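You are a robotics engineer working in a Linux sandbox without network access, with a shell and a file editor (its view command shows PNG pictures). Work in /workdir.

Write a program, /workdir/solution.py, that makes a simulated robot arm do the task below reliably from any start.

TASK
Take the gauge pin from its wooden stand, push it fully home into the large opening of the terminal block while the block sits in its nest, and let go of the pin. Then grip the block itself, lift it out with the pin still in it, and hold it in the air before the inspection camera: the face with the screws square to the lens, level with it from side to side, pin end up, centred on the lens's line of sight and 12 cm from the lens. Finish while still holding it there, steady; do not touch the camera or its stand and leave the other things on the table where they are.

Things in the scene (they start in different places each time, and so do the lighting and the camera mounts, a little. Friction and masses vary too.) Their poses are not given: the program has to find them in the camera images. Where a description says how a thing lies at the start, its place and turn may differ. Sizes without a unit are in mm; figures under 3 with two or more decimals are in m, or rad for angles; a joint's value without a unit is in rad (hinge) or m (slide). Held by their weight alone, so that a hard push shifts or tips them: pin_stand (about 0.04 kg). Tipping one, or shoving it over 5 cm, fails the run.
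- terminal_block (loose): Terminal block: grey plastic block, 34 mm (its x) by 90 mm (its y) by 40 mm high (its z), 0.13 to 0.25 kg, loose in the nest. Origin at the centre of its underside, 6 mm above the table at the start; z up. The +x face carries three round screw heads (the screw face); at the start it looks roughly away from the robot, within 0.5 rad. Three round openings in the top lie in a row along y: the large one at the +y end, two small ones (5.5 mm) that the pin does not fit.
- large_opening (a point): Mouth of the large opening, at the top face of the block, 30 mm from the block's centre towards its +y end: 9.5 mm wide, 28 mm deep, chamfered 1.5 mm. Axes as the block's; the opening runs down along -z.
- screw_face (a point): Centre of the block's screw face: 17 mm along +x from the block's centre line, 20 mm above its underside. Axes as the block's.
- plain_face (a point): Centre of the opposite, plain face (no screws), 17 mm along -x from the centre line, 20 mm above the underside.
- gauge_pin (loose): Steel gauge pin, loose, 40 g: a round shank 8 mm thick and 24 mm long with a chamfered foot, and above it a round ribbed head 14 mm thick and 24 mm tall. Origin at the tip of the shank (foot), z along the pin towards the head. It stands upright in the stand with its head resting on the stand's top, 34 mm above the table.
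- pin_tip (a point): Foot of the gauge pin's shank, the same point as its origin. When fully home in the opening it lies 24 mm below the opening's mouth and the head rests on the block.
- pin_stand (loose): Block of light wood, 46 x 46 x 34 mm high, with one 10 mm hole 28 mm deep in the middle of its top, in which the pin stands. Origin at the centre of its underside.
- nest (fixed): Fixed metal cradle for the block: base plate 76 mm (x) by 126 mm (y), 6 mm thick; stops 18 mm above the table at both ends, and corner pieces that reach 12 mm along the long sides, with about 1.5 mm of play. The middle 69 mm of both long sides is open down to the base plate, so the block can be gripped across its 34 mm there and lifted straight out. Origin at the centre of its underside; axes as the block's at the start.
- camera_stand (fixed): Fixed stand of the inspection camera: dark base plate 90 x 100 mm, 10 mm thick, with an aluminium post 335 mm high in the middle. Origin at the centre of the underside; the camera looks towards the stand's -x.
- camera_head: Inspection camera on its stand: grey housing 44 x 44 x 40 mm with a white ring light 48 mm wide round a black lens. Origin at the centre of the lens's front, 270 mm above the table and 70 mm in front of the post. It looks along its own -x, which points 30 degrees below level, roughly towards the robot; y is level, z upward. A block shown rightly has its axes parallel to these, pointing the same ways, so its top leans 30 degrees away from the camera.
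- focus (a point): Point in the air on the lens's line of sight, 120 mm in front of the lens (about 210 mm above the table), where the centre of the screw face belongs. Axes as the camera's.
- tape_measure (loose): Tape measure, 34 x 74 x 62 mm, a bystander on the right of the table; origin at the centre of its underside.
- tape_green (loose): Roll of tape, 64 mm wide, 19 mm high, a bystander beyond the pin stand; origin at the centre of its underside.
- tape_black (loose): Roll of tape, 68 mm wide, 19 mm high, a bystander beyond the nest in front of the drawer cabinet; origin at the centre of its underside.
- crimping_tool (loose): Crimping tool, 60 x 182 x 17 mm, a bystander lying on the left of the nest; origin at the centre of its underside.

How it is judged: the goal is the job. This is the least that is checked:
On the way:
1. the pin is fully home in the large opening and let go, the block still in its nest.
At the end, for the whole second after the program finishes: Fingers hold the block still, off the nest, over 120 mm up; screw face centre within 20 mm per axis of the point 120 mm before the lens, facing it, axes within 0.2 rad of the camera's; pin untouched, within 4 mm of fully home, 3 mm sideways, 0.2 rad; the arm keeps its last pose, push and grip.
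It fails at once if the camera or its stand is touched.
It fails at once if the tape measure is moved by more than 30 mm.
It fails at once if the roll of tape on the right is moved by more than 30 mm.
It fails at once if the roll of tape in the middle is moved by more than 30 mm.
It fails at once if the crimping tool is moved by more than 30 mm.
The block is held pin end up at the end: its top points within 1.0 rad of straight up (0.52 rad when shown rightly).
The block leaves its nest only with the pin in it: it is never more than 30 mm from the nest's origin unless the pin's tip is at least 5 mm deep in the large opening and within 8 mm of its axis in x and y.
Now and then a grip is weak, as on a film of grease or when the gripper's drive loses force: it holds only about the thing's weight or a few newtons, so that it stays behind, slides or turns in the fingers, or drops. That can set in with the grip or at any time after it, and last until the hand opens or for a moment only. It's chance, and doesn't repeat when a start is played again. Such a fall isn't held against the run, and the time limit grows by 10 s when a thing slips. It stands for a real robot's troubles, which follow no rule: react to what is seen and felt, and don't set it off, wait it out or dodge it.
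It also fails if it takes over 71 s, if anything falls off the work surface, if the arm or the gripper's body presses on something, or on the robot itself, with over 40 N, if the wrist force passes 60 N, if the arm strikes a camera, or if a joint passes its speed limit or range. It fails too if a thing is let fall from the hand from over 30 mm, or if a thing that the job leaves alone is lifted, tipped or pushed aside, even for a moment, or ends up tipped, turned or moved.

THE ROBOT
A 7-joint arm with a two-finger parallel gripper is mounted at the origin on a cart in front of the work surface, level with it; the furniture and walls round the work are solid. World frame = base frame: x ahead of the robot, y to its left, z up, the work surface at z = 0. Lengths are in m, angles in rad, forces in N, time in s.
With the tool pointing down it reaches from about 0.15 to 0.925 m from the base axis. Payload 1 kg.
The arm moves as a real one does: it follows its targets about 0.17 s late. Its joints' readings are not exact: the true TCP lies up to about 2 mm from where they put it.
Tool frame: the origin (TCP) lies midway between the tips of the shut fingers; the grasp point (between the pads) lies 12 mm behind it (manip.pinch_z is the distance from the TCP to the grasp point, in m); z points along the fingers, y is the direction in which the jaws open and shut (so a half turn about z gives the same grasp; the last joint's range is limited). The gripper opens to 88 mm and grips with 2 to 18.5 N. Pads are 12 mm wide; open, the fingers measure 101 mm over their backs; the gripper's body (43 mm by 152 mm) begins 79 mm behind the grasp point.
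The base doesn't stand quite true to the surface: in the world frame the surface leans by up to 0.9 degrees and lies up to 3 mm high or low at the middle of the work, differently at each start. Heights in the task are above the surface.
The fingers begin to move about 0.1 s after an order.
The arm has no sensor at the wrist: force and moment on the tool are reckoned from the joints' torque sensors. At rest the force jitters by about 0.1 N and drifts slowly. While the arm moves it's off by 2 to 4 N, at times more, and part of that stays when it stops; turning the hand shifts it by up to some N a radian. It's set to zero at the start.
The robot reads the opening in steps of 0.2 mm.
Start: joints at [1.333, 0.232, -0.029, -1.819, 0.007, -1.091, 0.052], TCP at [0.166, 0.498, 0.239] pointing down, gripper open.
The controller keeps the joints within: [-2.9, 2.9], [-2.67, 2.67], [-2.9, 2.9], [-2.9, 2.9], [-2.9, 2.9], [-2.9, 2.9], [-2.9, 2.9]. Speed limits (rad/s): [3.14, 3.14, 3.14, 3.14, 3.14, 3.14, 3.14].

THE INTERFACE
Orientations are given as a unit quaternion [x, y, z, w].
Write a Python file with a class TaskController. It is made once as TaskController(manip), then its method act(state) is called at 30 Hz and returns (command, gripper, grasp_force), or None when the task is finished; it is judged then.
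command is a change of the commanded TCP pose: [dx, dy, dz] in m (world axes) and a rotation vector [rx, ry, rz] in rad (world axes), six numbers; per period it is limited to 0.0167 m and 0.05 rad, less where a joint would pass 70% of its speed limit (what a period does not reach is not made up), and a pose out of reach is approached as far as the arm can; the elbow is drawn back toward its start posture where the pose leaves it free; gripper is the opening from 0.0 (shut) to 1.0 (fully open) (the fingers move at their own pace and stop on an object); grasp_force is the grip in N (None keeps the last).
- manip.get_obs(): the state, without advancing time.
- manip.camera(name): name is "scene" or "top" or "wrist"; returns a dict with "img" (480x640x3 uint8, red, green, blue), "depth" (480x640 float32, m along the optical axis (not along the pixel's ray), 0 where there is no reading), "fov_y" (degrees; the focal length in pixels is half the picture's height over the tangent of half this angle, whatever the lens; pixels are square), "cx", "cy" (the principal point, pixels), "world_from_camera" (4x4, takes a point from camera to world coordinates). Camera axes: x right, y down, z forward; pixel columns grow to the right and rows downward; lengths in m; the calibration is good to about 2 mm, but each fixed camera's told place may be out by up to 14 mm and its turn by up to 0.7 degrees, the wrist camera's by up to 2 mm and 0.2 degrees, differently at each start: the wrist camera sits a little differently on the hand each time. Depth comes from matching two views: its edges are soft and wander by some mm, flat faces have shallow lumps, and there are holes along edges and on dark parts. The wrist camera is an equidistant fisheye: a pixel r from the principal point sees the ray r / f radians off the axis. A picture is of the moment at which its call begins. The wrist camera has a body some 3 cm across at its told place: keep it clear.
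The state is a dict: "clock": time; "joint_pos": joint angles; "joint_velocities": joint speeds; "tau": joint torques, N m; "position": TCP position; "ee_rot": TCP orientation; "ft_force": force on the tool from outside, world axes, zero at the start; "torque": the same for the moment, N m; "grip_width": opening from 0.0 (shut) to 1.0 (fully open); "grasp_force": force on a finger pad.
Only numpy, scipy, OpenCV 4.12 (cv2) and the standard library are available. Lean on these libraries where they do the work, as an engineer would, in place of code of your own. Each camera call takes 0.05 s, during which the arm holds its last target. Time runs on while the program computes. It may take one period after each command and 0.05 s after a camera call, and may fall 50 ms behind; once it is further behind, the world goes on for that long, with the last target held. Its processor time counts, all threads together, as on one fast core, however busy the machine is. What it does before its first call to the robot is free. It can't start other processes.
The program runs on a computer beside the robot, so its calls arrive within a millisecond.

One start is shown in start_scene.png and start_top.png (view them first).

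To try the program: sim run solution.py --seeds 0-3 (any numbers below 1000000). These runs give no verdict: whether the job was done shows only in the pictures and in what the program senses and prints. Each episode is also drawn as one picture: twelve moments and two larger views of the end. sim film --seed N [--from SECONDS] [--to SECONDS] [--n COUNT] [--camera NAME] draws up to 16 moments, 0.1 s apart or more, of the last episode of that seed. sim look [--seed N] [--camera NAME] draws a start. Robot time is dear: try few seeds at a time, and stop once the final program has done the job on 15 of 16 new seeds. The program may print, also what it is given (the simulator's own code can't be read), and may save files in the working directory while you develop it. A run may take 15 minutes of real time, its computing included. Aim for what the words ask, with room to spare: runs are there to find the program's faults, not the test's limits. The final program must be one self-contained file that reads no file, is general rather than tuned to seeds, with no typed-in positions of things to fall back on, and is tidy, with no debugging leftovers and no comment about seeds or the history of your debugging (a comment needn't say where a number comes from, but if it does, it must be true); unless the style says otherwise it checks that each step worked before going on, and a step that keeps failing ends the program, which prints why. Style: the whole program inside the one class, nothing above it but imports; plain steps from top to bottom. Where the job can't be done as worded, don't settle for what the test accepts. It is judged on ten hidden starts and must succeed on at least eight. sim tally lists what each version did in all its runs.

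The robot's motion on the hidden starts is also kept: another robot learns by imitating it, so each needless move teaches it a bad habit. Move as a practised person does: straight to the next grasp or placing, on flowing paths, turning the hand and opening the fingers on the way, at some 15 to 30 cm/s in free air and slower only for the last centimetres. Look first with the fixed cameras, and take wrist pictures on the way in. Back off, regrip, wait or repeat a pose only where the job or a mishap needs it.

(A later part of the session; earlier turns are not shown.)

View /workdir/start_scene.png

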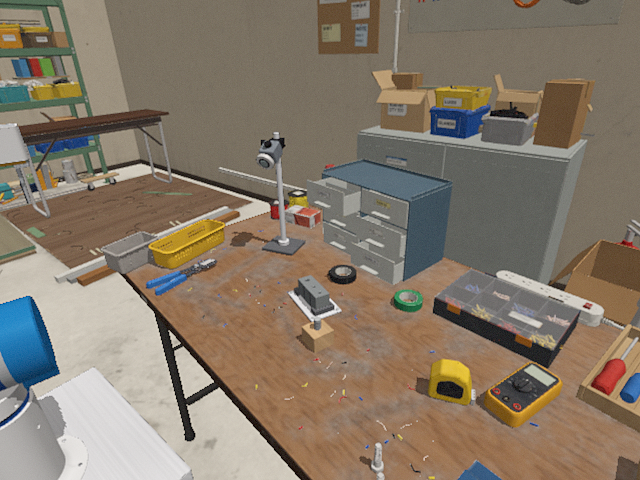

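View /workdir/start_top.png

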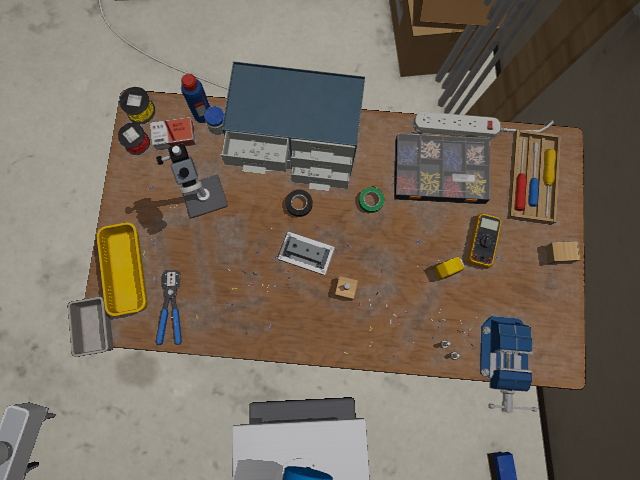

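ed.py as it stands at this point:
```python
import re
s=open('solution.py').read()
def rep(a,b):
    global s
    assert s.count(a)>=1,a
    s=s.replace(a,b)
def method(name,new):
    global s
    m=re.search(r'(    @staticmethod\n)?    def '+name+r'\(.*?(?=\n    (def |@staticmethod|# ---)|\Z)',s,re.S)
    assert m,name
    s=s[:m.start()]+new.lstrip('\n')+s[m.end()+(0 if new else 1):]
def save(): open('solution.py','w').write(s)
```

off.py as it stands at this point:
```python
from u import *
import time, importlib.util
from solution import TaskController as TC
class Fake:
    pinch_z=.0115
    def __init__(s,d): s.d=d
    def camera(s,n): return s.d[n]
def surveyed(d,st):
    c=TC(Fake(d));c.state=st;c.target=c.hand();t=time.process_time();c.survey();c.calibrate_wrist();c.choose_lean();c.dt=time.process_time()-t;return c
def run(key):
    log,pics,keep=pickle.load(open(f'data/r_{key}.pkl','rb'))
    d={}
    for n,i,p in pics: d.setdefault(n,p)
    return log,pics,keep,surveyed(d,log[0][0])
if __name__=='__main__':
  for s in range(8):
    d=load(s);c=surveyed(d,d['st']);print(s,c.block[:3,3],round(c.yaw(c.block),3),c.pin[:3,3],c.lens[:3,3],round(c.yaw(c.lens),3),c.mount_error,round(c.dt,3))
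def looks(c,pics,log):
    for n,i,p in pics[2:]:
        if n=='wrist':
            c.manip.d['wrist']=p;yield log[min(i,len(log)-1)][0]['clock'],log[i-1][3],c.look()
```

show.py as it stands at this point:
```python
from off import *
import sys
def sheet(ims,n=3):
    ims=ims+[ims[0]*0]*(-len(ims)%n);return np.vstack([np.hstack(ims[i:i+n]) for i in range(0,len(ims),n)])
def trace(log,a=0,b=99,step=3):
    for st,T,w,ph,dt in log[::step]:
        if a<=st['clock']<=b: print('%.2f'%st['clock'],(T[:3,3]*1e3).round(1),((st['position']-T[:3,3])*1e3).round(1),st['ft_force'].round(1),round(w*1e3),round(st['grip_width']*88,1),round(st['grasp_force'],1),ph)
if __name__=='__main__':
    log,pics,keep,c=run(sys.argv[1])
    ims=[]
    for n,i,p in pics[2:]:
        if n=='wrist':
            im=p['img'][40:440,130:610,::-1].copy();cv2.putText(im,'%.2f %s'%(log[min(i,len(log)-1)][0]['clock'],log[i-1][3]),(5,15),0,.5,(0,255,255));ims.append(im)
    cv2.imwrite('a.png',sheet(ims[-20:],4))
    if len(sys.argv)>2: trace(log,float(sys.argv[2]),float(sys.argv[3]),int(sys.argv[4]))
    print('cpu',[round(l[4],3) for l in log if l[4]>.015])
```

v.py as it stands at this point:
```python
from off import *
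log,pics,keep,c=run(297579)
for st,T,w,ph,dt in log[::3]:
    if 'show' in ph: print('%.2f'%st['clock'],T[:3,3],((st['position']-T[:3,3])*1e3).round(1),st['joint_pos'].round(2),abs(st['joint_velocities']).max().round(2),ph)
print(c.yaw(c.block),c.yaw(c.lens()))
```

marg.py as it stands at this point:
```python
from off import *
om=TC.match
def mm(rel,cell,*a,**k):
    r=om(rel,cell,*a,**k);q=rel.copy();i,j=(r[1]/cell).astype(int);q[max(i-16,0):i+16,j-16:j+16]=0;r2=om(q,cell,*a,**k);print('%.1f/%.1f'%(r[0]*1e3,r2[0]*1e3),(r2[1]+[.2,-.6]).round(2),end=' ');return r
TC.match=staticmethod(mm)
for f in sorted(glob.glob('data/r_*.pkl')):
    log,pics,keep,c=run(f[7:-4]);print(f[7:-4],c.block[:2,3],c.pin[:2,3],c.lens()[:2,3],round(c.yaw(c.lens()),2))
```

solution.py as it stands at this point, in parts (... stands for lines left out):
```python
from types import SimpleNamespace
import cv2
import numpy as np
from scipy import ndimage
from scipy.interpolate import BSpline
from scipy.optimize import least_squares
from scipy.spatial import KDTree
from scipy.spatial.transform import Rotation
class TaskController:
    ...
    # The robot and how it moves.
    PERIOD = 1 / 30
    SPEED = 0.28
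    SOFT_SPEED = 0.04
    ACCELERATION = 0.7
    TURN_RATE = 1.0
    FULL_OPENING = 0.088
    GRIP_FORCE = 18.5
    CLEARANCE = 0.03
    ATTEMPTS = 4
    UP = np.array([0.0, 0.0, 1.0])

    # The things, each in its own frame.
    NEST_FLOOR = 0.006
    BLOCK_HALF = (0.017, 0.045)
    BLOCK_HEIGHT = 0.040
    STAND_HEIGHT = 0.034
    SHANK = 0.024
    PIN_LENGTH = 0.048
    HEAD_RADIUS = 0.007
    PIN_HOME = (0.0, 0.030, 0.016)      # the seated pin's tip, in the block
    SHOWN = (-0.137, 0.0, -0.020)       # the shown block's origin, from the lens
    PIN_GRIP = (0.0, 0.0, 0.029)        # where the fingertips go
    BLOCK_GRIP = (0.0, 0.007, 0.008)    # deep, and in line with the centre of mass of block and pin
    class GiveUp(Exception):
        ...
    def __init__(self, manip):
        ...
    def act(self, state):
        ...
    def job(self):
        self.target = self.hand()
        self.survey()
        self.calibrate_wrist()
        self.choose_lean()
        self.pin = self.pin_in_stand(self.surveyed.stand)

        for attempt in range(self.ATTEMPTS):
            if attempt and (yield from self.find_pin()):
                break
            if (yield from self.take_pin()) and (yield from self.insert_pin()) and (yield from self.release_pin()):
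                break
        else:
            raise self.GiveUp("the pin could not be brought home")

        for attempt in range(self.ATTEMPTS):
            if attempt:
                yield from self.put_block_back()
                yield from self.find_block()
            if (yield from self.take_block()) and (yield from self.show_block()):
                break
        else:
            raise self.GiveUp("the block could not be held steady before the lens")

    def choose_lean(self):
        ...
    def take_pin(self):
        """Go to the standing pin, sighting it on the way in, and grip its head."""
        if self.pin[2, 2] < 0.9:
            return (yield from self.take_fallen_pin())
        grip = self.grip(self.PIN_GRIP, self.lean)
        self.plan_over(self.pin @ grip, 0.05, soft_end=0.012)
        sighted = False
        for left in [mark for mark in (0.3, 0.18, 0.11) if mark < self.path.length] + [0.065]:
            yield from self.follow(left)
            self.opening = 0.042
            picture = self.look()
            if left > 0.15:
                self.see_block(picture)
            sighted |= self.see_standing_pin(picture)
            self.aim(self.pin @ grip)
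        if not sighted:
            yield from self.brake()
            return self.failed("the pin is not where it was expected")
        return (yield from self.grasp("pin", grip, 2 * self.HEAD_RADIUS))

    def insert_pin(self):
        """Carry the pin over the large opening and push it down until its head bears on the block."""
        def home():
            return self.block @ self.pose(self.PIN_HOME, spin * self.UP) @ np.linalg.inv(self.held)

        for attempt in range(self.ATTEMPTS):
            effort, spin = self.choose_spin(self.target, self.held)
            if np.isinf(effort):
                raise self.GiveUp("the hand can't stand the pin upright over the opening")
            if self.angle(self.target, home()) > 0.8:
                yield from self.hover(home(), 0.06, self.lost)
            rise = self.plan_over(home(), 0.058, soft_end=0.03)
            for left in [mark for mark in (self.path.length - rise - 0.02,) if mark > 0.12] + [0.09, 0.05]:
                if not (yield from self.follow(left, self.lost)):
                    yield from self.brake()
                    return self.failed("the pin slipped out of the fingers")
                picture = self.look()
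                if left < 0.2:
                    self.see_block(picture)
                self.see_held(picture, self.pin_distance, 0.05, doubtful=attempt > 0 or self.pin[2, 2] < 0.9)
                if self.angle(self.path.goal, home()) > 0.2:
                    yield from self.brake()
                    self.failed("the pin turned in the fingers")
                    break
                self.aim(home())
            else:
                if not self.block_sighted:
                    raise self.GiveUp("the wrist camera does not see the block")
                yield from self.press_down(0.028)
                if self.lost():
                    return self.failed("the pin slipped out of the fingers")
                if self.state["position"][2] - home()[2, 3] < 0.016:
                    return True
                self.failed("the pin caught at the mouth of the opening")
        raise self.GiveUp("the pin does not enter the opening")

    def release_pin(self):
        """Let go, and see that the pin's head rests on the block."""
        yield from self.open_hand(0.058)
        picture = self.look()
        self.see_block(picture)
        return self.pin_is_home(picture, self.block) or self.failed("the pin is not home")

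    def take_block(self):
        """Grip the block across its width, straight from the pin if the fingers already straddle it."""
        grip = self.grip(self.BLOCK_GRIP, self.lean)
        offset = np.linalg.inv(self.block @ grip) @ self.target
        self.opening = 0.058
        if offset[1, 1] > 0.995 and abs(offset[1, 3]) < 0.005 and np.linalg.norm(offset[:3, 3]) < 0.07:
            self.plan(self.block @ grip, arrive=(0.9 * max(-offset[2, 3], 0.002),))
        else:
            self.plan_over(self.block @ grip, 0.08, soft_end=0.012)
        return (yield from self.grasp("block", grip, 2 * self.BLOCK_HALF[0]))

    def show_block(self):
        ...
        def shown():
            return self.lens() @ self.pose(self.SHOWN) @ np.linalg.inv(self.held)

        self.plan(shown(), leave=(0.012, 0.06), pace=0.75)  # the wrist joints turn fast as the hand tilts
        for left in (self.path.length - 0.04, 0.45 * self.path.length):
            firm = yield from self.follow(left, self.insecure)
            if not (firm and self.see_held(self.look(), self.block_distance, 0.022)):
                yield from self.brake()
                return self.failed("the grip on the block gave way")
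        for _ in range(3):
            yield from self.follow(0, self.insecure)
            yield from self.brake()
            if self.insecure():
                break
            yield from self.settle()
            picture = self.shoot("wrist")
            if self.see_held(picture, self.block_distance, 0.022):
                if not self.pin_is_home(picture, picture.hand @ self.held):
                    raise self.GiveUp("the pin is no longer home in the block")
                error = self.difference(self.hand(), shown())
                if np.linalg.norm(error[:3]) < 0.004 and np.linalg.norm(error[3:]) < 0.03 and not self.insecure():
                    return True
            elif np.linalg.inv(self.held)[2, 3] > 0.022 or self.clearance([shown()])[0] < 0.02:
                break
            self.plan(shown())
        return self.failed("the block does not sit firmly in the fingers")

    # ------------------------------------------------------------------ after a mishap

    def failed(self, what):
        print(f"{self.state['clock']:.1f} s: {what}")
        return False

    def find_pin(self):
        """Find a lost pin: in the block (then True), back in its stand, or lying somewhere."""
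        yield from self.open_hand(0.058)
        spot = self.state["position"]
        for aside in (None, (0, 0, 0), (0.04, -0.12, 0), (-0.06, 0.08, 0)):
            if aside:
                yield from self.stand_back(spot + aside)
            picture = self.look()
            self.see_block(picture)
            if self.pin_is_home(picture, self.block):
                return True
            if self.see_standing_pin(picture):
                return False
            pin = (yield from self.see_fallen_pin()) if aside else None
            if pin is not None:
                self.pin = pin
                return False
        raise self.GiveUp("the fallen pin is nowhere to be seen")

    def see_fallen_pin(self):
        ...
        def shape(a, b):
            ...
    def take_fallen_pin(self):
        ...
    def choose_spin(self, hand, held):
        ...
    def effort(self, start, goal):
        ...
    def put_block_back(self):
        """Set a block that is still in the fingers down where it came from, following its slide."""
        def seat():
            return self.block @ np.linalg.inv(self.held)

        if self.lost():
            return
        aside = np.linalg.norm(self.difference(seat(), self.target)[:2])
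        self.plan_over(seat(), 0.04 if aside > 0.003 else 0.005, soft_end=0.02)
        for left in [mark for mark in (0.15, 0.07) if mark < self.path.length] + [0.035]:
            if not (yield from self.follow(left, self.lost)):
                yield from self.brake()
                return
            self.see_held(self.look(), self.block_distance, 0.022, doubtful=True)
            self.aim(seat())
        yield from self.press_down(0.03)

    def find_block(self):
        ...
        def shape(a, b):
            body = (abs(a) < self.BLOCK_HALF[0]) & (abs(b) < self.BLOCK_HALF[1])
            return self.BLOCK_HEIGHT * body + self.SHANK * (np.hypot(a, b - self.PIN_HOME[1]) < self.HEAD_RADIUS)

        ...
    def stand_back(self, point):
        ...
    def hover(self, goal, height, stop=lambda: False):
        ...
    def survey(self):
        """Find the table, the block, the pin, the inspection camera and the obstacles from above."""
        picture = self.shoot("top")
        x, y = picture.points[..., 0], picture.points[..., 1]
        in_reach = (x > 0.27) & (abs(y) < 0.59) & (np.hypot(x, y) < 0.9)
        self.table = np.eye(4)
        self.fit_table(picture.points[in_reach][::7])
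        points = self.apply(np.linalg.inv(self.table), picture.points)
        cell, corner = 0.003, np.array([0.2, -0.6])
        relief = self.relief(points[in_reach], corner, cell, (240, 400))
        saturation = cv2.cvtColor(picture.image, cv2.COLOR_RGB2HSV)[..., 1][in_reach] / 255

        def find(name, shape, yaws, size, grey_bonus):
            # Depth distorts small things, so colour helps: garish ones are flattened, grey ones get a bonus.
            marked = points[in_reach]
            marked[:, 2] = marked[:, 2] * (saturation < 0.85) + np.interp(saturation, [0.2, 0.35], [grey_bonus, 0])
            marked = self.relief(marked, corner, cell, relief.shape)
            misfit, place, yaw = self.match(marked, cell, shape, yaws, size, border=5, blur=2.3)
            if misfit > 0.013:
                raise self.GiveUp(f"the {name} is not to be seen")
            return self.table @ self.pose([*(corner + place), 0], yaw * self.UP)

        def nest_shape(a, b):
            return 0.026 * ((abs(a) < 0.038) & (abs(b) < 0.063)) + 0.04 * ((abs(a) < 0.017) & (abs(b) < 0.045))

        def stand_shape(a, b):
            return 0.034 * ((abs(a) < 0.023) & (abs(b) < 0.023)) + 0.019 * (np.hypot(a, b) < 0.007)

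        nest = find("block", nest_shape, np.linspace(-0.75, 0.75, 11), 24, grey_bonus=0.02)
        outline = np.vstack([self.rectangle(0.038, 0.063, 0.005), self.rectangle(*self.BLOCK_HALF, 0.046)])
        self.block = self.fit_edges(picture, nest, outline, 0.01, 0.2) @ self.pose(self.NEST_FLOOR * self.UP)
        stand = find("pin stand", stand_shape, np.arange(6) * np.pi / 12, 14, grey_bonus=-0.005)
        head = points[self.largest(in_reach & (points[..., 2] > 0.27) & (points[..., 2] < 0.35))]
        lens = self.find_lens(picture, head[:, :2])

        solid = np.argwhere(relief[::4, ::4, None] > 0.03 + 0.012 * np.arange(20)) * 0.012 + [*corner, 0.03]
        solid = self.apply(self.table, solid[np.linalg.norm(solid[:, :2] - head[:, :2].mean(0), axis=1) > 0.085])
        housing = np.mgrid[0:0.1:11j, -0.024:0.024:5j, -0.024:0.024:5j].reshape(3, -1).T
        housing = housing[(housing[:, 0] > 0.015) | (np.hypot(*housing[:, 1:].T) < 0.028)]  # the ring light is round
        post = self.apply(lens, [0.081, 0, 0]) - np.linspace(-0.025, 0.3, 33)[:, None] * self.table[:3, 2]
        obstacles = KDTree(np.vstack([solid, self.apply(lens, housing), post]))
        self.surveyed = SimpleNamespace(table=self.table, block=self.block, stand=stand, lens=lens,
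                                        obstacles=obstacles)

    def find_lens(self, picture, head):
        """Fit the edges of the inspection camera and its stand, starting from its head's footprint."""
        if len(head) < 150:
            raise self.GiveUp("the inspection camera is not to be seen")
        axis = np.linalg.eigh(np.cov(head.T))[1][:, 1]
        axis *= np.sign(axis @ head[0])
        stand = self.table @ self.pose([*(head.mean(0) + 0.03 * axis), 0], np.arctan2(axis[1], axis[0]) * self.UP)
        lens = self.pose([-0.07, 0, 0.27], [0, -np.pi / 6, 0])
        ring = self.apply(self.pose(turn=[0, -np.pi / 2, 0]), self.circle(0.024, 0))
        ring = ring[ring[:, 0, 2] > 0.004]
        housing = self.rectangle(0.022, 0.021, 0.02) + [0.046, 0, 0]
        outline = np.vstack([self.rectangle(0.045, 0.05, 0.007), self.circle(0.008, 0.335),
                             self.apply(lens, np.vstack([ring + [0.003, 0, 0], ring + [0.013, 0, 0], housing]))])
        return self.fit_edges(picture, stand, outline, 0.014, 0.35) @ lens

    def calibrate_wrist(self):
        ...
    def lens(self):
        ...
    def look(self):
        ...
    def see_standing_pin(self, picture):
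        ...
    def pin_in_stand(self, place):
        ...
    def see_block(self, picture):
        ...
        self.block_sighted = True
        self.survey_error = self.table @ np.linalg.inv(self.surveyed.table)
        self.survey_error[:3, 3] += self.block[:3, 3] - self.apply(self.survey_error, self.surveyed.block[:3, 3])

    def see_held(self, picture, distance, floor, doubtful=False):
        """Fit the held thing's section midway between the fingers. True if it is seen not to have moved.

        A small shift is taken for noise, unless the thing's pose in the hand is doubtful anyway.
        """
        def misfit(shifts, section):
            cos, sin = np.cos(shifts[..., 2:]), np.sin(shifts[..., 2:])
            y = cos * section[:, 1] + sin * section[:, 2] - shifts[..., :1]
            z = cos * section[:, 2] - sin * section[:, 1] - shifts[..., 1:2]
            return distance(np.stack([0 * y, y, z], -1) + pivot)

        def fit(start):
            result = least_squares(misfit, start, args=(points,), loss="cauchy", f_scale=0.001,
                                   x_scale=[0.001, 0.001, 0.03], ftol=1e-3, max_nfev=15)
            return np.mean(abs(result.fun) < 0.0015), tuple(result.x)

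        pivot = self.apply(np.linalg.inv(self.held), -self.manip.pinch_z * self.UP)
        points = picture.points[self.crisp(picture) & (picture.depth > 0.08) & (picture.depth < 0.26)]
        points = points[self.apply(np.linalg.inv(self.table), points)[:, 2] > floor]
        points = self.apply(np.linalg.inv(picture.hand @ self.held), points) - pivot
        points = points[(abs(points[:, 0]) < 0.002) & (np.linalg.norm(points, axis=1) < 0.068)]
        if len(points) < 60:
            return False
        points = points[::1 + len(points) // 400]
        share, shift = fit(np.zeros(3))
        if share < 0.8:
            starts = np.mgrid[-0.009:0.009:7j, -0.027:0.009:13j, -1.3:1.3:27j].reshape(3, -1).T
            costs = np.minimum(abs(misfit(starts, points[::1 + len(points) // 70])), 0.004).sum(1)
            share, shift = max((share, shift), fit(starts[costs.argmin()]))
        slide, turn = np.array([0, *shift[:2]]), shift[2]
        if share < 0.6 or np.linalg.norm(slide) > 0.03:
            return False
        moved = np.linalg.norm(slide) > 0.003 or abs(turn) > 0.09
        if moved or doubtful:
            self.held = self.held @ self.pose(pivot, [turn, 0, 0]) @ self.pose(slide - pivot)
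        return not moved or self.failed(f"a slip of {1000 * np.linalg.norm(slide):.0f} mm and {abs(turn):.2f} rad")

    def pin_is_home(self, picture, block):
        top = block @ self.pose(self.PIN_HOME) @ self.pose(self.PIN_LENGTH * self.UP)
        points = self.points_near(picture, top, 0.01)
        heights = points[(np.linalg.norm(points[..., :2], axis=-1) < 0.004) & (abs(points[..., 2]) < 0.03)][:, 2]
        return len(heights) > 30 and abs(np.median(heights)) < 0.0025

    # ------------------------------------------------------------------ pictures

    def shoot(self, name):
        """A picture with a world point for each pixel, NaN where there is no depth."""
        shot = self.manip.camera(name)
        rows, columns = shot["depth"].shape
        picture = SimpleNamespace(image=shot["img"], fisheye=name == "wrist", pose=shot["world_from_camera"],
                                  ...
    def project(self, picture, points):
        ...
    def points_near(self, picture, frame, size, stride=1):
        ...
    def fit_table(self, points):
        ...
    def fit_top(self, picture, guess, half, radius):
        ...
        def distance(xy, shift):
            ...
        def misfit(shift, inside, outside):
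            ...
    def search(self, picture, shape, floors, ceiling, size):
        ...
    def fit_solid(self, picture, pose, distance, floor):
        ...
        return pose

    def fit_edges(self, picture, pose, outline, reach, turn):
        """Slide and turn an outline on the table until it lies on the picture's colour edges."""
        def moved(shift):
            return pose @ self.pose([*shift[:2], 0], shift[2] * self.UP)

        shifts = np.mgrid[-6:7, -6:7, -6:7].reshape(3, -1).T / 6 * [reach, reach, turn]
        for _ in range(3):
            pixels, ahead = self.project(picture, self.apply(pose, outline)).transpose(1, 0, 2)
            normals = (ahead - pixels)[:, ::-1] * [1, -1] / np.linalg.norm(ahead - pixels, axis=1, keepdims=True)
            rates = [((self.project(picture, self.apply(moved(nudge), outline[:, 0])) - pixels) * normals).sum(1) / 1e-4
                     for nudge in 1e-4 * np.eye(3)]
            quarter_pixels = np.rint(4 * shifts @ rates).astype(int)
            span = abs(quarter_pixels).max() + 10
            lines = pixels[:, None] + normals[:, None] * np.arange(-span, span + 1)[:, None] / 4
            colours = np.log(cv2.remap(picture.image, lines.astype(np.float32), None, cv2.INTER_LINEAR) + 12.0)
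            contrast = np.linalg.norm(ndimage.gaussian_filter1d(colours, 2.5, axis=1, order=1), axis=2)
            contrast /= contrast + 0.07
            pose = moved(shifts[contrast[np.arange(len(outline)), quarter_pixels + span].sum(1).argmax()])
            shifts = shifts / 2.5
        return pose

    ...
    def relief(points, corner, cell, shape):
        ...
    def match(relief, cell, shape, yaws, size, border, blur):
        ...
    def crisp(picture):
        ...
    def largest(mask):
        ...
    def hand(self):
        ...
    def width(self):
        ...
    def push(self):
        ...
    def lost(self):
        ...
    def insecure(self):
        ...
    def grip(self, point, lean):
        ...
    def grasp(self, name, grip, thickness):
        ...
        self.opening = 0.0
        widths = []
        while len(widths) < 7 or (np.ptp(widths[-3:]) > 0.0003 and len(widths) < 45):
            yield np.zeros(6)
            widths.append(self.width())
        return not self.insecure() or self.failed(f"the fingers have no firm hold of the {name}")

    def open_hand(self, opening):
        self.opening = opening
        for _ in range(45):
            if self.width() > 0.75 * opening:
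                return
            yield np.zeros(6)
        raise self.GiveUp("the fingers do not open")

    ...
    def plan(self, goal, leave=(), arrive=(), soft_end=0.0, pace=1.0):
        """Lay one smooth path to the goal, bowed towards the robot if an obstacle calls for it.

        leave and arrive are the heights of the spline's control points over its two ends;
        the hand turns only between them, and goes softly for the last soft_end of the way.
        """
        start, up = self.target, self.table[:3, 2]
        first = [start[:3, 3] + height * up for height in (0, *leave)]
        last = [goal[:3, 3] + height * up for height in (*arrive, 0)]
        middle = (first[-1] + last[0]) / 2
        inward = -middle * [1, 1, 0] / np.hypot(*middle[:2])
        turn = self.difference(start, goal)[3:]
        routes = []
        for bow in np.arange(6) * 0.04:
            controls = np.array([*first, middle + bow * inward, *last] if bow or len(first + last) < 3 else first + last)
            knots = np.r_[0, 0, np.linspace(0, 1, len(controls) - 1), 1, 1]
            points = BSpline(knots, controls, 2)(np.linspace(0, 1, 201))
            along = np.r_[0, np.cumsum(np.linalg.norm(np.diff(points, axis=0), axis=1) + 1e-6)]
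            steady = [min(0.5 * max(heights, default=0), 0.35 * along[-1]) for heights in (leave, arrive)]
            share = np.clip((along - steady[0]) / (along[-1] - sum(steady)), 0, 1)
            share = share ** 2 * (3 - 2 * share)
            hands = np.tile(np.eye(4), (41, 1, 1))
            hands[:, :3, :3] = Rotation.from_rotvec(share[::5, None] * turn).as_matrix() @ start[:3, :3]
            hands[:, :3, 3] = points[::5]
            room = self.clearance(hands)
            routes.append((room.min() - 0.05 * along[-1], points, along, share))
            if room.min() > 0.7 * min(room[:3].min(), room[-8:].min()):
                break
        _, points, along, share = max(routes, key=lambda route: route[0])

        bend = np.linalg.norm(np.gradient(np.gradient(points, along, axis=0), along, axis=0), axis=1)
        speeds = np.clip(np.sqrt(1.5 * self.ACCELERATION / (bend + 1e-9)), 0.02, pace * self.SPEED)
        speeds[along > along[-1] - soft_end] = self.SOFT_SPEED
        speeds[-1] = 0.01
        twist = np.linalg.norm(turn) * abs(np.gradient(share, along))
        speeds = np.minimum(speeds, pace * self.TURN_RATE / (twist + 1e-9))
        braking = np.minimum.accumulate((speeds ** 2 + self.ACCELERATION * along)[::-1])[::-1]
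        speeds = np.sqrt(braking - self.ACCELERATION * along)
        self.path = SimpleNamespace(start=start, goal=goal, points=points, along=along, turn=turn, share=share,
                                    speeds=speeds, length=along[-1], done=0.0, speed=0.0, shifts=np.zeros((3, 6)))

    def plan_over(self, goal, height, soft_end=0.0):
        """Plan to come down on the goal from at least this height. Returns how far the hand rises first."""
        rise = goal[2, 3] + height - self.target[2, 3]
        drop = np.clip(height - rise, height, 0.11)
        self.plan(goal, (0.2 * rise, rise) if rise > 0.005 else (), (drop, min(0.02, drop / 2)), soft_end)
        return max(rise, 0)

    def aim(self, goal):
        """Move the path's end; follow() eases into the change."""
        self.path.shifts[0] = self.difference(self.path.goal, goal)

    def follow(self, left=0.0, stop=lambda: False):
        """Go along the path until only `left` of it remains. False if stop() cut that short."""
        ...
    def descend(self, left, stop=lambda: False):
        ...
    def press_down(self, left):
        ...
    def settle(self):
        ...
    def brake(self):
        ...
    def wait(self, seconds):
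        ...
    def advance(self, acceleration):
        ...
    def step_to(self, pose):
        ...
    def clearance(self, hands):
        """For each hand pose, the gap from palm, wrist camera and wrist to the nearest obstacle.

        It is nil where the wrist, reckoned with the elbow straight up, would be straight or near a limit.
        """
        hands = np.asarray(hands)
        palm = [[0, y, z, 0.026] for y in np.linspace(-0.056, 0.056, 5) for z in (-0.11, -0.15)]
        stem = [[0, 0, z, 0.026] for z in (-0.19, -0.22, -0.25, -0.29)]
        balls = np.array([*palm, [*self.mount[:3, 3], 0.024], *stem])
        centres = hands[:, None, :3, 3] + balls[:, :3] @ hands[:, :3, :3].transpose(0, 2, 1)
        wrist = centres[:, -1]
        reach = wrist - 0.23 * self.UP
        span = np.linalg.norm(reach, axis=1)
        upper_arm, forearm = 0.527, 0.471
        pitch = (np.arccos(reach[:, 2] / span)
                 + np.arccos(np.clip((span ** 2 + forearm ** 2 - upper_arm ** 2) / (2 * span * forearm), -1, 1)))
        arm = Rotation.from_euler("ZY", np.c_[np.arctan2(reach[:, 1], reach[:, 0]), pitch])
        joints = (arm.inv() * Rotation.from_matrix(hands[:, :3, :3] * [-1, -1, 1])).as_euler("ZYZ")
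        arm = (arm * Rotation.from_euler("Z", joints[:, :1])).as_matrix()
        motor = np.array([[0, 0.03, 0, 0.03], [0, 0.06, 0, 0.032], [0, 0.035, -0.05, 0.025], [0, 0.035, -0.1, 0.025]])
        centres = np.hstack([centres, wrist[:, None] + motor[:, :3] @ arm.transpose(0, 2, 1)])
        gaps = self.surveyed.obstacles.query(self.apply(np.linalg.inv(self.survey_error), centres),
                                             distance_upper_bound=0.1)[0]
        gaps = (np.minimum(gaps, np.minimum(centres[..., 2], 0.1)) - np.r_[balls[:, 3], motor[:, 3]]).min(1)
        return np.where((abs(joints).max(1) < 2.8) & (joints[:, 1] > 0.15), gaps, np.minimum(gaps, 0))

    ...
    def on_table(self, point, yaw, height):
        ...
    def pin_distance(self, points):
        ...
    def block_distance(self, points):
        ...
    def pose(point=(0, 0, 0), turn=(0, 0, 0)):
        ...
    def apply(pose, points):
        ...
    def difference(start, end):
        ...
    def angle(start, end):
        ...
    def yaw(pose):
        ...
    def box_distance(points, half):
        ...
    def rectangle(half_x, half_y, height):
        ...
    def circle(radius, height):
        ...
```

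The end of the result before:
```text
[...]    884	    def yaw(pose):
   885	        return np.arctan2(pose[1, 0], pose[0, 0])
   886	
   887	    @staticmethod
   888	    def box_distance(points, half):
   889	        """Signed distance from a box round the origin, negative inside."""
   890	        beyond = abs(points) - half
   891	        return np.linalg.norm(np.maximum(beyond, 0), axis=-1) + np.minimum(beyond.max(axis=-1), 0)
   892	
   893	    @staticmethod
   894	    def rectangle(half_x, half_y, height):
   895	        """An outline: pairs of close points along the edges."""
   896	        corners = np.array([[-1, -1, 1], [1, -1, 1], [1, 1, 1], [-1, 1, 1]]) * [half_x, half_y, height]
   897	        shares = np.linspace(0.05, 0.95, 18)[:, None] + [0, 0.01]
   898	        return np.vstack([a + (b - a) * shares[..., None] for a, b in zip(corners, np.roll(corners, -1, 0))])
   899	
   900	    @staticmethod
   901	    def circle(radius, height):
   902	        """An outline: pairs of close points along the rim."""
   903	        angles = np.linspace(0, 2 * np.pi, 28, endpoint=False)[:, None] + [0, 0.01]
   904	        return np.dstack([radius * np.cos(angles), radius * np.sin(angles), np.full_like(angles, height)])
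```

```bash
cd /workdir; python3 - <<'E'
from ed import *
method('insert_pin','''
    def insert_pin(self):
        """Bring the pin over the large opening and push it down until its head bears on the block."""
        for attempt in range(self.ATTEMPTS):
            home = yield from self.carry_pin(doubtful=attempt > 0 or self.pin_fell())
            if home is not None:
                yield from self.press_down(0.028)
            if self.lost():
                return self.failed("the pin slipped out of the fingers")
            if home is None:
                self.failed("the pin turned in the fingers")
            elif self.state["position"][2] - home[2, 3] > 0.016:
                self.failed("the pin caught at the mouth of the opening")
            else:
                return True
        raise self.GiveUp("the pin does not enter the opening")

    def carry_pin(self, doubtful):
        """Carry the pin to just over the opening, sighting both on the way.

        Returns the hand's pose for the seated pin, or None if the pin was lost or turned far.
        """
        def home():
            return self.block @ self.pose(self.PIN_HOME, spin * self.UP) @ np.linalg.inv(self.held)

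        effort, spin = self.choose_spin(self.target, self.held)
        if np.isinf(effort):
            raise self.GiveUp("the hand can't stand the pin upright over the opening")
        if self.angle(self.target, home()) > 0.8:
            yield from self.hover(home(), 0.06, self.lost)
        rise = self.plan_over(home(), 0.058, soft_end=0.03)
        for left in self.marks(max(self.path.length - rise - 0.02, 0.12), 0.09, 0.05):
            if (yield from self.follow(left, self.lost)):
                picture = self.look()
                if left < 0.2:
                    self.see_block(picture)
                self.see_held(picture, self.pin_distance, floor=0.05, doubtful=doubtful)
            if self.lost() or self.angle(self.path.goal, home()) > 0.2:
                yield from self.brake()
                return None
            self.aim(home())
        if not self.block_sighted:
            raise self.GiveUp("the wrist camera does not see the block")
        return home()
''')
rep("        if self.pin[2, 2] < 0.9:\n","        if self.pin_fell():\n")
rep('''    def find_pin(self''','''    def pin_fell(self):
        return self.pin[2, 2] < 0.9

    def find_pin(self''')
rep("[mark for mark in (0.3, 0.18, 0.11) if mark < self.path.length] + [0.065]","self.marks(0.3, 0.18, 0.11, 0.065)")
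rep("[mark for mark in (0.15, 0.07) if mark < self.path.length] + [0.035]","self.marks(0.15, 0.07, 0.035)")
rep('''    def aim(self''','''    def marks(self, *distances):
        """Those of the distances before the path's end that lie on it, and always the last."""
        return [left for left in distances[:-1] if left < self.path.length] + [distances[-1]]

    def aim(self''')
rep("self.block_distance, 0.022","self.block_distance, floor=0.022")
rep('''                error = self.difference(self.hand(), shown())
''','''                if not self.lens_in_sight(picture):
                    raise self.GiveUp("the wrist camera does not see the lens where it should be")
                error = self.difference(self.hand(), shown())
''')
rep('''                if not self.lens_in_sight(picture):
                    raise self.GiveUp("the wrist camera does not see the lens where it should be")
                error = self.difference(self.hand(), shown())
                if np.linalg.norm(error[:3]) < 0.004 and np.linalg.norm(error[3:]) < 0.03 and not self.insecure():
''','''                error = self.difference(self.hand(), shown())
                if np.linalg.norm(error[:3]) < 0.004 and np.linalg.norm(error[3:]) < 0.03 and not self.insecure():
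                    self.check_lens(picture)
''')
rep('''    # ------------------------------------------------------------------ pictures''','''    def check_lens(self, picture):
        points = self.points_near(picture, self.lens(), 0.015)
        if np.sum(np.linalg.norm(points, axis=-1) < 0.012) < 30:
            raise self.GiveUp("the wrist camera does not see the lens where it should be")

    # ------------------------------------------------------------------ pictures''')
rep('''                break
            self.plan(shown())''','''                break  # too far a slip to make up for by moving the hand
            self.plan(shown())''')
rep("def find(name, shape, yaws, size, grey_bonus):","def find(name, shape, yaws, size, grey):")
rep('''            # Depth distorts small things, so colour helps: garish ones are flattened, grey ones get a bonus.
            marked = points[in_reach]
            marked[:, 2] = marked[:, 2] * (saturation < 0.85) + np.interp(saturation, [0.2, 0.35], [grey_bonus, 0])
''','''            # Depth distorts small things, so colour helps. Garish things are flattened; grey ones
            # are raised by 20 mm in the search for a grey thing, and flattened otherwise.
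            marked = points[in_reach]
            marked[:, 2] *= saturation < 0.85
            if grey:
                marked[:, 2] += np.interp(saturation, [0.2, 0.35], [0.02, 0])
            else:
                marked[:, 2] *= saturation > 0.2
''')
rep("grey_bonus=0.02","grey=True");rep("grey_bonus=-0.005","grey=False")
rep("0.034 * ((abs(a) < 0.023) & (abs(b) < 0.023)) + 0.019 * (np.hypot(a, b) < 0.007)","self.STAND_HEIGHT * ((abs(a) < 0.023) & (abs(b) < 0.023) & (np.hypot(a, b) > self.HEAD_RADIUS))")
rep('''            controls = np.array([*first, middle + bow * inward, *last] if bow or len(first + last) < 3 else first + last)
''','''            detour = [middle + bow * inward] if bow or len(first + last) < 3 else []
            controls = np.array(first + detour + last)
''')
rep("        palm = [[0, y","        # Balls as (x, y, z, radius): palm and stem in the hand's frame, the wrist's motor in the forearm's.\n        palm = [[0, y")
rep("        solid = np.argwhere","        # Obstacles as points: a filled column for everything over 30 mm high, and a model of the camera.\n        solid = np.argwhere")
rep("        A small shift is taken for noise, unless the thing's pose in the hand is doubtful anyway.","        Points lower than floor are left out. A small shift is taken for noise, unless the\n        thing's pose in the hand is doubtful anyway.")
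rep("the hand turns only between them, and goes softly","the hand does not turn close to the ends, and goes softly")
rep("    GRIP_FORCE = 18.5\n","    BLOCK_OPENING = 0.058\n    GRIP_FORCE = 18.5\n")
rep("self.opening = 0.058","self.opening = self.BLOCK_OPENING");rep("self.open_hand(0.058)","self.open_hand()")
rep('''    def open_hand(self, opening):
        self.opening = opening''','''    def open_hand(self):
        self.opening = self.BLOCK_OPENING''');rep("0.75 * opening","0.75 * self.opening")
save()
E
awk 'length>120{print NR": "length}' solution.py
cat > marg.py <<'E'
from off import *
om=TC.match;oe=TC.fit_edges
def mm(rel,cell,*a,**k):
    r=om(rel,cell,*a,**k);q=rel.copy();i,j=(r[1]/cell).astype(int);q[max(i-16,0):i+16,j-16:j+16]=0;r2=om(q,cell,*a,**k);print('%4.1f/%4.1f'%(r[0]*1e3,r2[0]*1e3),end=' ');return r
def fe(s,p,T,*a):
    r=oe(s,p,T,*a);d=np.linalg.inv(T)@r;print('[%5.1f %5.1f %5.2f]'%(d[0,3]*1e3,d[1,3]*1e3,d[1,0]),end=' ');return r
TC.match=staticmethod(mm);TC.fit_edges=fe
for f in sorted(glob.glob('data/r_*.pkl')):
    log,pics,keep,c=run(f[7:-4]);p=c.shoot('top');S=cv2.cvtColor(p.image,cv2.COLOR_RGB2HSV)[...,1]/255
    g=lambda T,M:np.median(S[tuple(c.project(p,c.apply(T,M[:,0])).round().astype(int).T[::-1])]).round(2)
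    print('sat',g(c.surveyed.stand,c.circle(.016,.034)),g(c.block,c.rectangle(.01,.04,.04)),f[7:-4])
E
python3 marg.py
```

```text
 6.9/14.3 [ -1.3   0.7 -0.05]  4.8/ 7.9 [  1.8   0.4 -0.01] sat 0.45 0.04 244989
 6.8/13.5 [ -1.1   1.2 -0.17]  4.3/ 8.0 [  1.8  -0.6 -0.00] sat 0.42 0.04 252174
 7.5/15.1 [ -1.9  -4.6  0.03]  4.6/ 8.4 [ 13.7  -6.5 -0.19] sat 0.45 0.04 254422
 4.7/14.2 [ -1.3  -0.3 -0.03]  5.2/ 7.2 [ -3.3  -0.1 -0.08] sat 0.42 0.03 261812
 4.7/14.2 [ -0.6  -2.9 -0.01]  4.2/ 8.0 [ -3.7  -0.4 -0.01] sat 0.44 0.05 264113
 9.3/14.3 [ -1.7   4.3  0.07]  5.8/ 8.0 [  6.4  -2.5 -0.07] sat 0.45 0.01 264535
 5.4/14.6 [  0.7  -1.3 -0.01]  3.3/ 7.7 [ -2.5   0.4  0.00] sat 0.43 0.03 271009
 5.1/15.2 [ -1.4  -0.1  0.02]  4.9/ 8.0 [ -2.3  -1.4 -0.02] sat 0.45 0.04 272467
 5.0/13.6 [ -0.3  -4.2 -0.07]  4.5/ 8.2 [ -1.4  -0.1 -0.08] sat 0.36 0.05 276425
 5.2/13.9 [ -0.3  -1.9 -0.00]  5.4/ 7.8 [  3.4  -4.5 -0.09] sat 0.35 0.03 280008
 5.7/15.2 [ -1.9  -0.5 -0.08]  5.1/ 7.8 [ -2.9  -4.6 -0.10] sat 0.4 0.03 280852
 4.6/14.7 [  0.7  -1.3 -0.01]  6.9/ 9.2 [  1.0   0.9  0.02] sat 0.36 0.05 282412
 6.0/15.6 [ -1.6  -2.7 -0.02]  4.3/ 7.3 [ -0.5  -1.3 -0.10] sat 0.4 0.06 283905
 5.1/16.3 [ -0.9   0.7  0.03]  5.4/ 8.3 [  0.4  -4.7 -0.12] sat 0.47 0.04 284378
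 5.4/14.9 [ -1.9   1.0  0.05]  6.7/ 8.1 [ -3.0  -7.3 -0.18] sat 0.44 0.03 284613
 6.7/15.4 [ -2.9  -4.2  0.06]  3.8/ 8.7 [ -5.3   0.9  0.07] sat 0.43 0.05 285408
 5.5/14.2 [ -2.9   0.3  0.02]  3.8/ 7.7 [  1.8  -1.4 -0.00] sat 0.49 0.09 287268
 7.6/16.4 [ -2.6  -0.2  0.02]  5.5/ 7.9 [ -2.4  -2.7 -0.13] sat 0.45 0.01 293041
 5.3/13.9 [ -2.0   0.7 -0.03]  5.3/ 7.8 [  3.8   0.2  0.01] sat 0.45 0.03 293591
 4.9/14.6 [ -0.9  -2.0  0.03]  6.9/ 7.8 [  1.3  -4.0 -0.07] sat 0.35 0.04 296129
 6.2/14.8 [ -2.3   0.9 -0.01]  5.1/ 8.3 [ -3.1  -2.2 -0.11] sat 0.44 0.05 297579
 4.8/13.7 [ -0.4  -2.7  0.01]  4.1/ 8.7 [ -4.0  -0.5 -0.01] sat 0.39 0.07 297956
 6.2/15.5 [ -0.7   0.3 -0.05]  7.5/ 7.8 [  3.3  -0.1 -0.07] sat 0.62 0.05 304363
 5.7/14.7 [ -0.9   0.7  0.02]  4.4/ 6.9 [  0.0   5.3  0.14] sat 0.34 0.03 311812
 6.0/14.6 [ -0.2  -0.4  0.06]  5.1/ 7.5 [ -0.9  -0.8  0.03] sat 0.44 0.02 312415
 5.0/15.5 [ -0.4  -4.3  0.05]  6.5/ 7.5 [  2.0  -2.1 -0.02] sat 0.42 0.02 312457
 8.0/15.8 [ -2.6  -3.6  0.05]  4.2/ 7.2 [  1.8  -0.9 -0.00] sat 0.4 0.09 317361
 4.3/14.5 [ -0.4  -1.0  0.04]  5.1/ 8.0 [  0.6  -0.6 -0.11] sat 0.43 0.02 318344
```

```bash
cd /workdir; cat > v.py <<'E'
from show import *
res={};ims=[]
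for f in sorted(glob.glob('data/r_*.pkl')):
    log,pics,keep,c=run(f[7:-4]);p=c.shoot('top');x,y=p.points[...,0],p.points[...,1];ok=(x>.27)&(abs(y)<.59)&(np.hypot(x,y)<.9)
    PP=c.apply(np.linalg.inv(c.table),p.points);P=PP[ok];hsv=cv2.cvtColor(p.image,cv2.COLOR_RGB2HSV);S=hsv[...,1][ok]/255
    sq=lambda a,b:.034*((abs(a)<.023)&(abs(b)<.023))
    for name,z,sh,bd in(('plain',P[:,2],lambda a,b:sq(a,b)+.024*(np.hypot(a,b)<.007),5),
        ('garish raised',P[:,2]+.05*(S>.85),lambda a,b:sq(a,b)+.024*(np.hypot(a,b)<.007),5),
        ('garish raised, grey sunk',P[:,2]+.05*(S>.85)-.02*(S<.2),lambda a,b:sq(a,b)+.004*(np.hypot(a,b)<.007),5),
        ('both sunk',P[:,2]-.024*((S>.85)|(S<.2)),sq,5),
        ('both raised',P[:,2]+.05*((S>.85)|(S<.2)),lambda a,b:sq(a,b)+.074*(np.hypot(a,b)<.007),5)):
        rel=c.relief(np.c_[P[:,:2],np.where(P[:,2]>-.03,np.maximum(z,-.029),-1)],np.array([.2,-.6]),.003,(240,400));a=(.003,sh,np.arange(6)*np.pi/12,14,bd,2.3)
        r=c.match(rel,*a);i,j=(r[1]/.003).astype(int);rel[i-14:i+14,j-14:j+14]=0;r2=c.match(rel,*a);res.setdefault(name,[]).append((r[0],r2[0]))
    if f[7:-4] in('254422','284613','264535'):
        m=c.largest(ok&(PP[...,2]>.27)&(PP[...,2]<.35));v,u=np.argwhere(m).mean(0).astype(int)-50;im=p.image[...,::-1].copy();im[m&~ni.binary_erosion(m)]=(0,255,0);im=cv2.resize(im[v:v+100,u:u+100],None,fx=5,fy=5)
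        for q in c.project(p,c.apply(c.lens(),(c.rectangle(.022,.021,.02)+[.046,0,0])[:,0])): cv2.circle(im,tuple(((q-[u,v]+.5)*5).astype(int)),1,(0,0,255),-1)
        ims.append(im)
for n,r in res.items(): r=np.array(r)*1e3;print(n,'worst true',r[:,0].max(),'best false',r[:,1].min(),'min gap',(r[:,1]-r[:,0]).min())
cv2.imwrite('a.png',sheet(ims))
E
python3 v.py
```

View /workdir/a.png

```text
plain worst true 6.720721 best false 9.563531 min gap 2.8428102
garish raised worst true 6.720721 best false 9.563531 min gap 2.8428102
garish raised, grey sunk worst true 6.982054 best false 8.402373 min gap 1.6089253
both sunk worst true 6.3636627 best false 4.460066 min gap 0.08825731
both raised worst true 7.333732 best false 11.750364 min gap 5.64809
```

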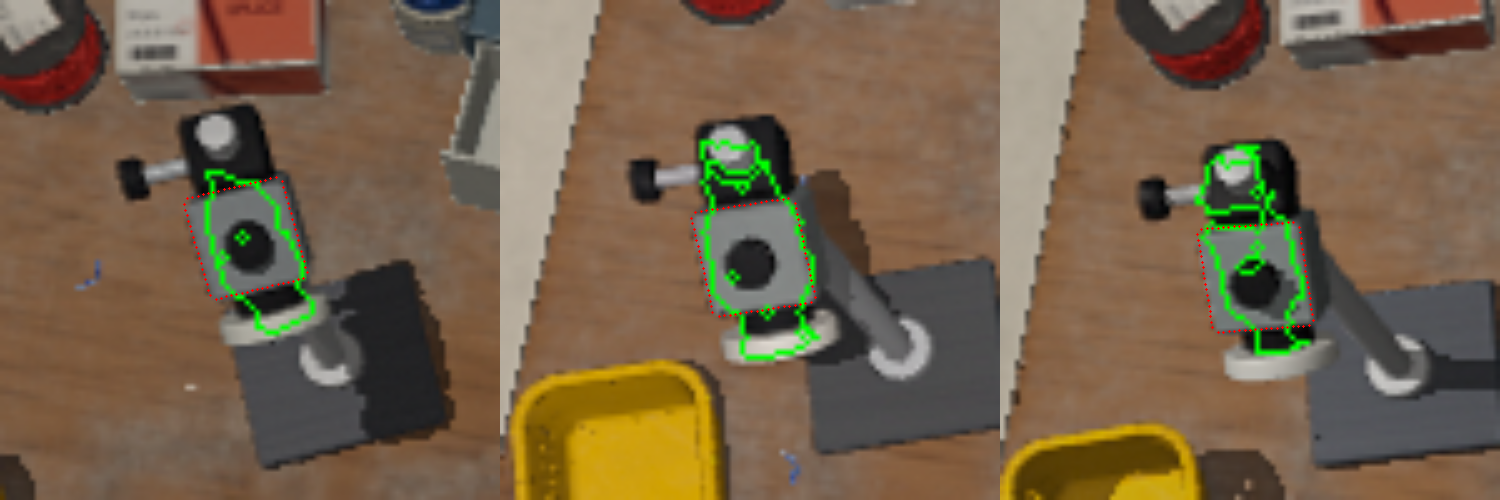

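```bash
cd /workdir; python3 - <<'E'
from ed import *
import ed
a=ed.s.index("        saturation = cv2.cvtColor");b=ed.s.index("        outline = np.vstack([self.rectangle(0.038")
ed.s=ed.s[:a]+'''
        # Depth distorts small things, so colour helps: all that is not wood-coloured is raised in the map.
        saturation = cv2.cvtColor(picture.image, cv2.COLOR_RGB2HSV)[..., 1:2][in_reach] / 255
        raised = 0.05
        marked = points[in_reach] + raised * self.UP * ((saturation < 0.2) | (saturation > 0.85))
        marked = self.relief(marked, corner, cell, relief.shape)

        def find(name, shape, yaws, size, tolerance):
            misfit, place, yaw = self.match(marked, cell, shape, yaws, size, border=5, blur=2.3)
            if misfit > tolerance:
                raise self.GiveUp(f"the {name} is not to be seen")
            return self.table @ self.pose([*(corner + place), 0], yaw * self.UP)

        def nest_shape(a, b):
            plate = (abs(a) < 0.038) & (abs(b) < 0.063)
            block = (abs(a) < self.BLOCK_HALF[0]) & (abs(b) < self.BLOCK_HALF[1])
            return (self.NEST_FLOOR + raised) * plate + self.BLOCK_HEIGHT * block

        def stand_shape(a, b):
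            wood = (abs(a) < 0.023) & (abs(b) < 0.023)
            pin = np.hypot(a, b) < self.HEAD_RADIUS
            return self.STAND_HEIGHT * wood + (self.PIN_LENGTH - self.SHANK + raised) * pin

        nest = find("block", nest_shape, np.linspace(-0.75, 0.75, 11), 24, tolerance=0.02)
'''+ed.s[b:]
rep("grey=False","tolerance=0.0115")
rep('''        head = points[self.largest(in_reach & (points[..., 2] > 0.27) & (points[..., 2] < 0.35))]
''','''        high = in_reach & (points[..., 2] > 0.27) & (points[..., 2] < 0.35)
        head = points[high & self.largest(cv2.dilate(high.astype(np.uint8), np.ones((9, 9))))]
''')
rep("outline, 0.014, 0.35)","outline, 0.02, 0.45)");rep("np.mgrid[-6:7, -6:7, -6:7].reshape(3, -1).T / 6","np.mgrid[-9:10, -9:10, -9:10].reshape(3, -1).T / 9")
rep('''            return self.BLOCK_HEIGHT * body + self.SHANK * (np.hypot(a, b - self.PIN_HOME[1]) < self.HEAD_RADIUS)''','''            pin = np.hypot(a, b - self.PIN_HOME[1]) < self.HEAD_RADIUS
            return self.BLOCK_HEIGHT * body + (self.PIN_LENGTH - self.SHANK) * pin''')
save()
E
sed -i "s/,f\[7:-4\])$/,f[7:-4],c.difference(keep['surveyed'].lens,c.lens())[[0,1,5]].round(3))/" marg.py; python3 marg.py
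```

```text
10.0/24.0 [ -1.1   0.9 -0.06]  4.9/11.8 [  1.4   0.2 -0.03] sat 0.45 0.04 244989 [-0.001  0.    -0.012]
 9.6/23.7 [ -1.1   0.9 -0.03]  4.7/13.7 [  1.7  -0.5 -0.00] sat 0.42 0.04 252174 [-0. -0.  0.]
 9.7/20.2 [ -0.2  -0.6  0.03]  5.2/14.5 [ 11.2  -4.2 -0.15] sat 0.45 0.04 254422 [-0.     0.001 -0.011]
 7.7/23.8 [ -1.1  -0.2 -0.03]  5.4/14.1 [ -3.5  -0.2 -0.09] sat 0.42 0.03 261812 [-0.     0.    -0.008]
 7.6/23.2 [ -0.5  -2.9 -0.01]  5.0/15.5 [ -3.6  -0.7 -0.02] sat 0.44 0.05 264113 [ 0.     0.    -0.005]
11.8/21.6 [ -0.2  -0.2  0.08]  6.3/13.4 [  6.2  -3.5 -0.09] sat 0.45 0.01 264535 [ 0.     0.    -0.006]
 8.0/23.9 [  0.6  -1.3  0.00]  4.4/14.2 [ -1.3   0.5  0.01] sat 0.43 0.03 271009 [ 0.001 -0.001  0.012]
 8.2/21.5 [ -1.7  -0.6  0.01]  5.8/14.1 [ -2.6  -1.9 -0.03] sat 0.45 0.04 272467 [-0.     0.    -0.009]
 8.5/21.4 [ -0.5  -1.3 -0.07]  4.6/14.1 [ -1.3  -0.0 -0.08] sat 0.36 0.05 276425 [ 0.  0. -0.]
 7.8/23.5 [ -0.0  -1.6 -0.00]  5.7/13.6 [  3.5  -4.7 -0.10] sat 0.35 0.03 280008 [ 0.     0.    -0.003]
 9.1/25.4 [ -1.9  -0.9 -0.07]  5.4/12.8 [ -2.8  -4.9 -0.11] sat 0.4 0.03 280852 [ 0.     0.    -0.009]
 7.5/21.7 [  0.5  -1.1 -0.01]  7.3/14.3 [  1.0   0.2  0.02] sat 0.36 0.05 282412 [ 0.    -0.001 -0.003]
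 8.7/21.3 [ -2.0  -2.9 -0.03]  4.8/12.9 [ -0.9  -0.8 -0.10] sat 0.4 0.06 283905 [-0.     0.    -0.006]
 7.9/23.3 [ -0.6   1.3  0.03]  6.5/13.2 [  0.4  -4.5 -0.12] sat 0.46 0.04 284378 [-0.     0.     0.001]
 8.4/24.4 [ -2.0   1.2  0.04]  6.4/15.5 [ -3.0  -7.3 -0.18] sat 0.44 0.03 284613 [-0.001  0.002 -0.05 ]
 9.6/23.3 [ -0.1  -0.9  0.06]  4.2/16.8 [ -5.4   0.8  0.07] sat 0.43 0.05 285408 [-0.     0.    -0.002]
 8.7/25.2 [  0.2   0.8  0.02]  5.2/16.1 [  1.9  -1.7 -0.01] sat 0.49 0.09 287268 [ 0.     0.    -0.008]
10.3/21.9 [  0.6  -0.5  0.03]  6.1/13.9 [ -2.2  -2.4 -0.12] sat 0.45 0.01 293041 [ 0.    -0.     0.006]
 8.4/23.6 [ -2.4   0.6 -0.02]  4.9/16.6 [  4.3   0.4  0.01] sat 0.45 0.03 293591 [ 0.     0.    -0.002]
 7.9/23.8 [ -0.5  -1.9  0.03]  6.7/15.0 [  1.6  -3.6 -0.05] sat 0.35 0.04 296129 [ 0.    -0.001  0.014]
 9.1/24.0 [ -2.4   1.1  0.01]  5.0/13.4 [ -2.7  -1.8 -0.11] sat 0.44 0.05 297579 [ 0.     0.001 -0.001]
 7.7/24.1 [ -0.2  -0.2  0.00]  4.3/11.9 [ -4.4  -1.7 -0.04] sat 0.39 0.07 297956 [-0.001  0.    -0.026]
 9.0/24.1 [ -0.9  -0.2 -0.05]  7.3/14.1 [  3.5  -0.4 -0.09] sat 0.45 0.05 304363 [-0.     0.001 -0.02 ]
 8.4/24.7 [ -1.1   0.6  0.03]  5.2/14.6 [ -0.3   5.1  0.13] sat 0.34 0.03 311812 [-0.     0.    -0.006]
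 8.9/22.8 [ -0.6  -0.7  0.06]  5.7/14.8 [ -0.9   0.1  0.05] sat 0.44 0.02 312415 [ 0.   -0.    0.02]
 8.1/23.0 [ -0.2  -1.5  0.05]  6.4/12.0 [  2.2  -1.3  0.00] sat 0.42 0.02 312457 [ 0.    -0.     0.016]
10.4/23.5 [ -0.5   0.2  0.04]  4.4/15.2 [  1.7  -0.9 -0.00] sat 0.4 0.09 317361 [-0.  0.  0.]
 7.3/21.8 [ -0.4  -0.9  0.04]  5.6/14.6 [  0.8  -0.6 -0.11] sat 0.43 0.02 318344 [ 0.     0.    -0.002]
```

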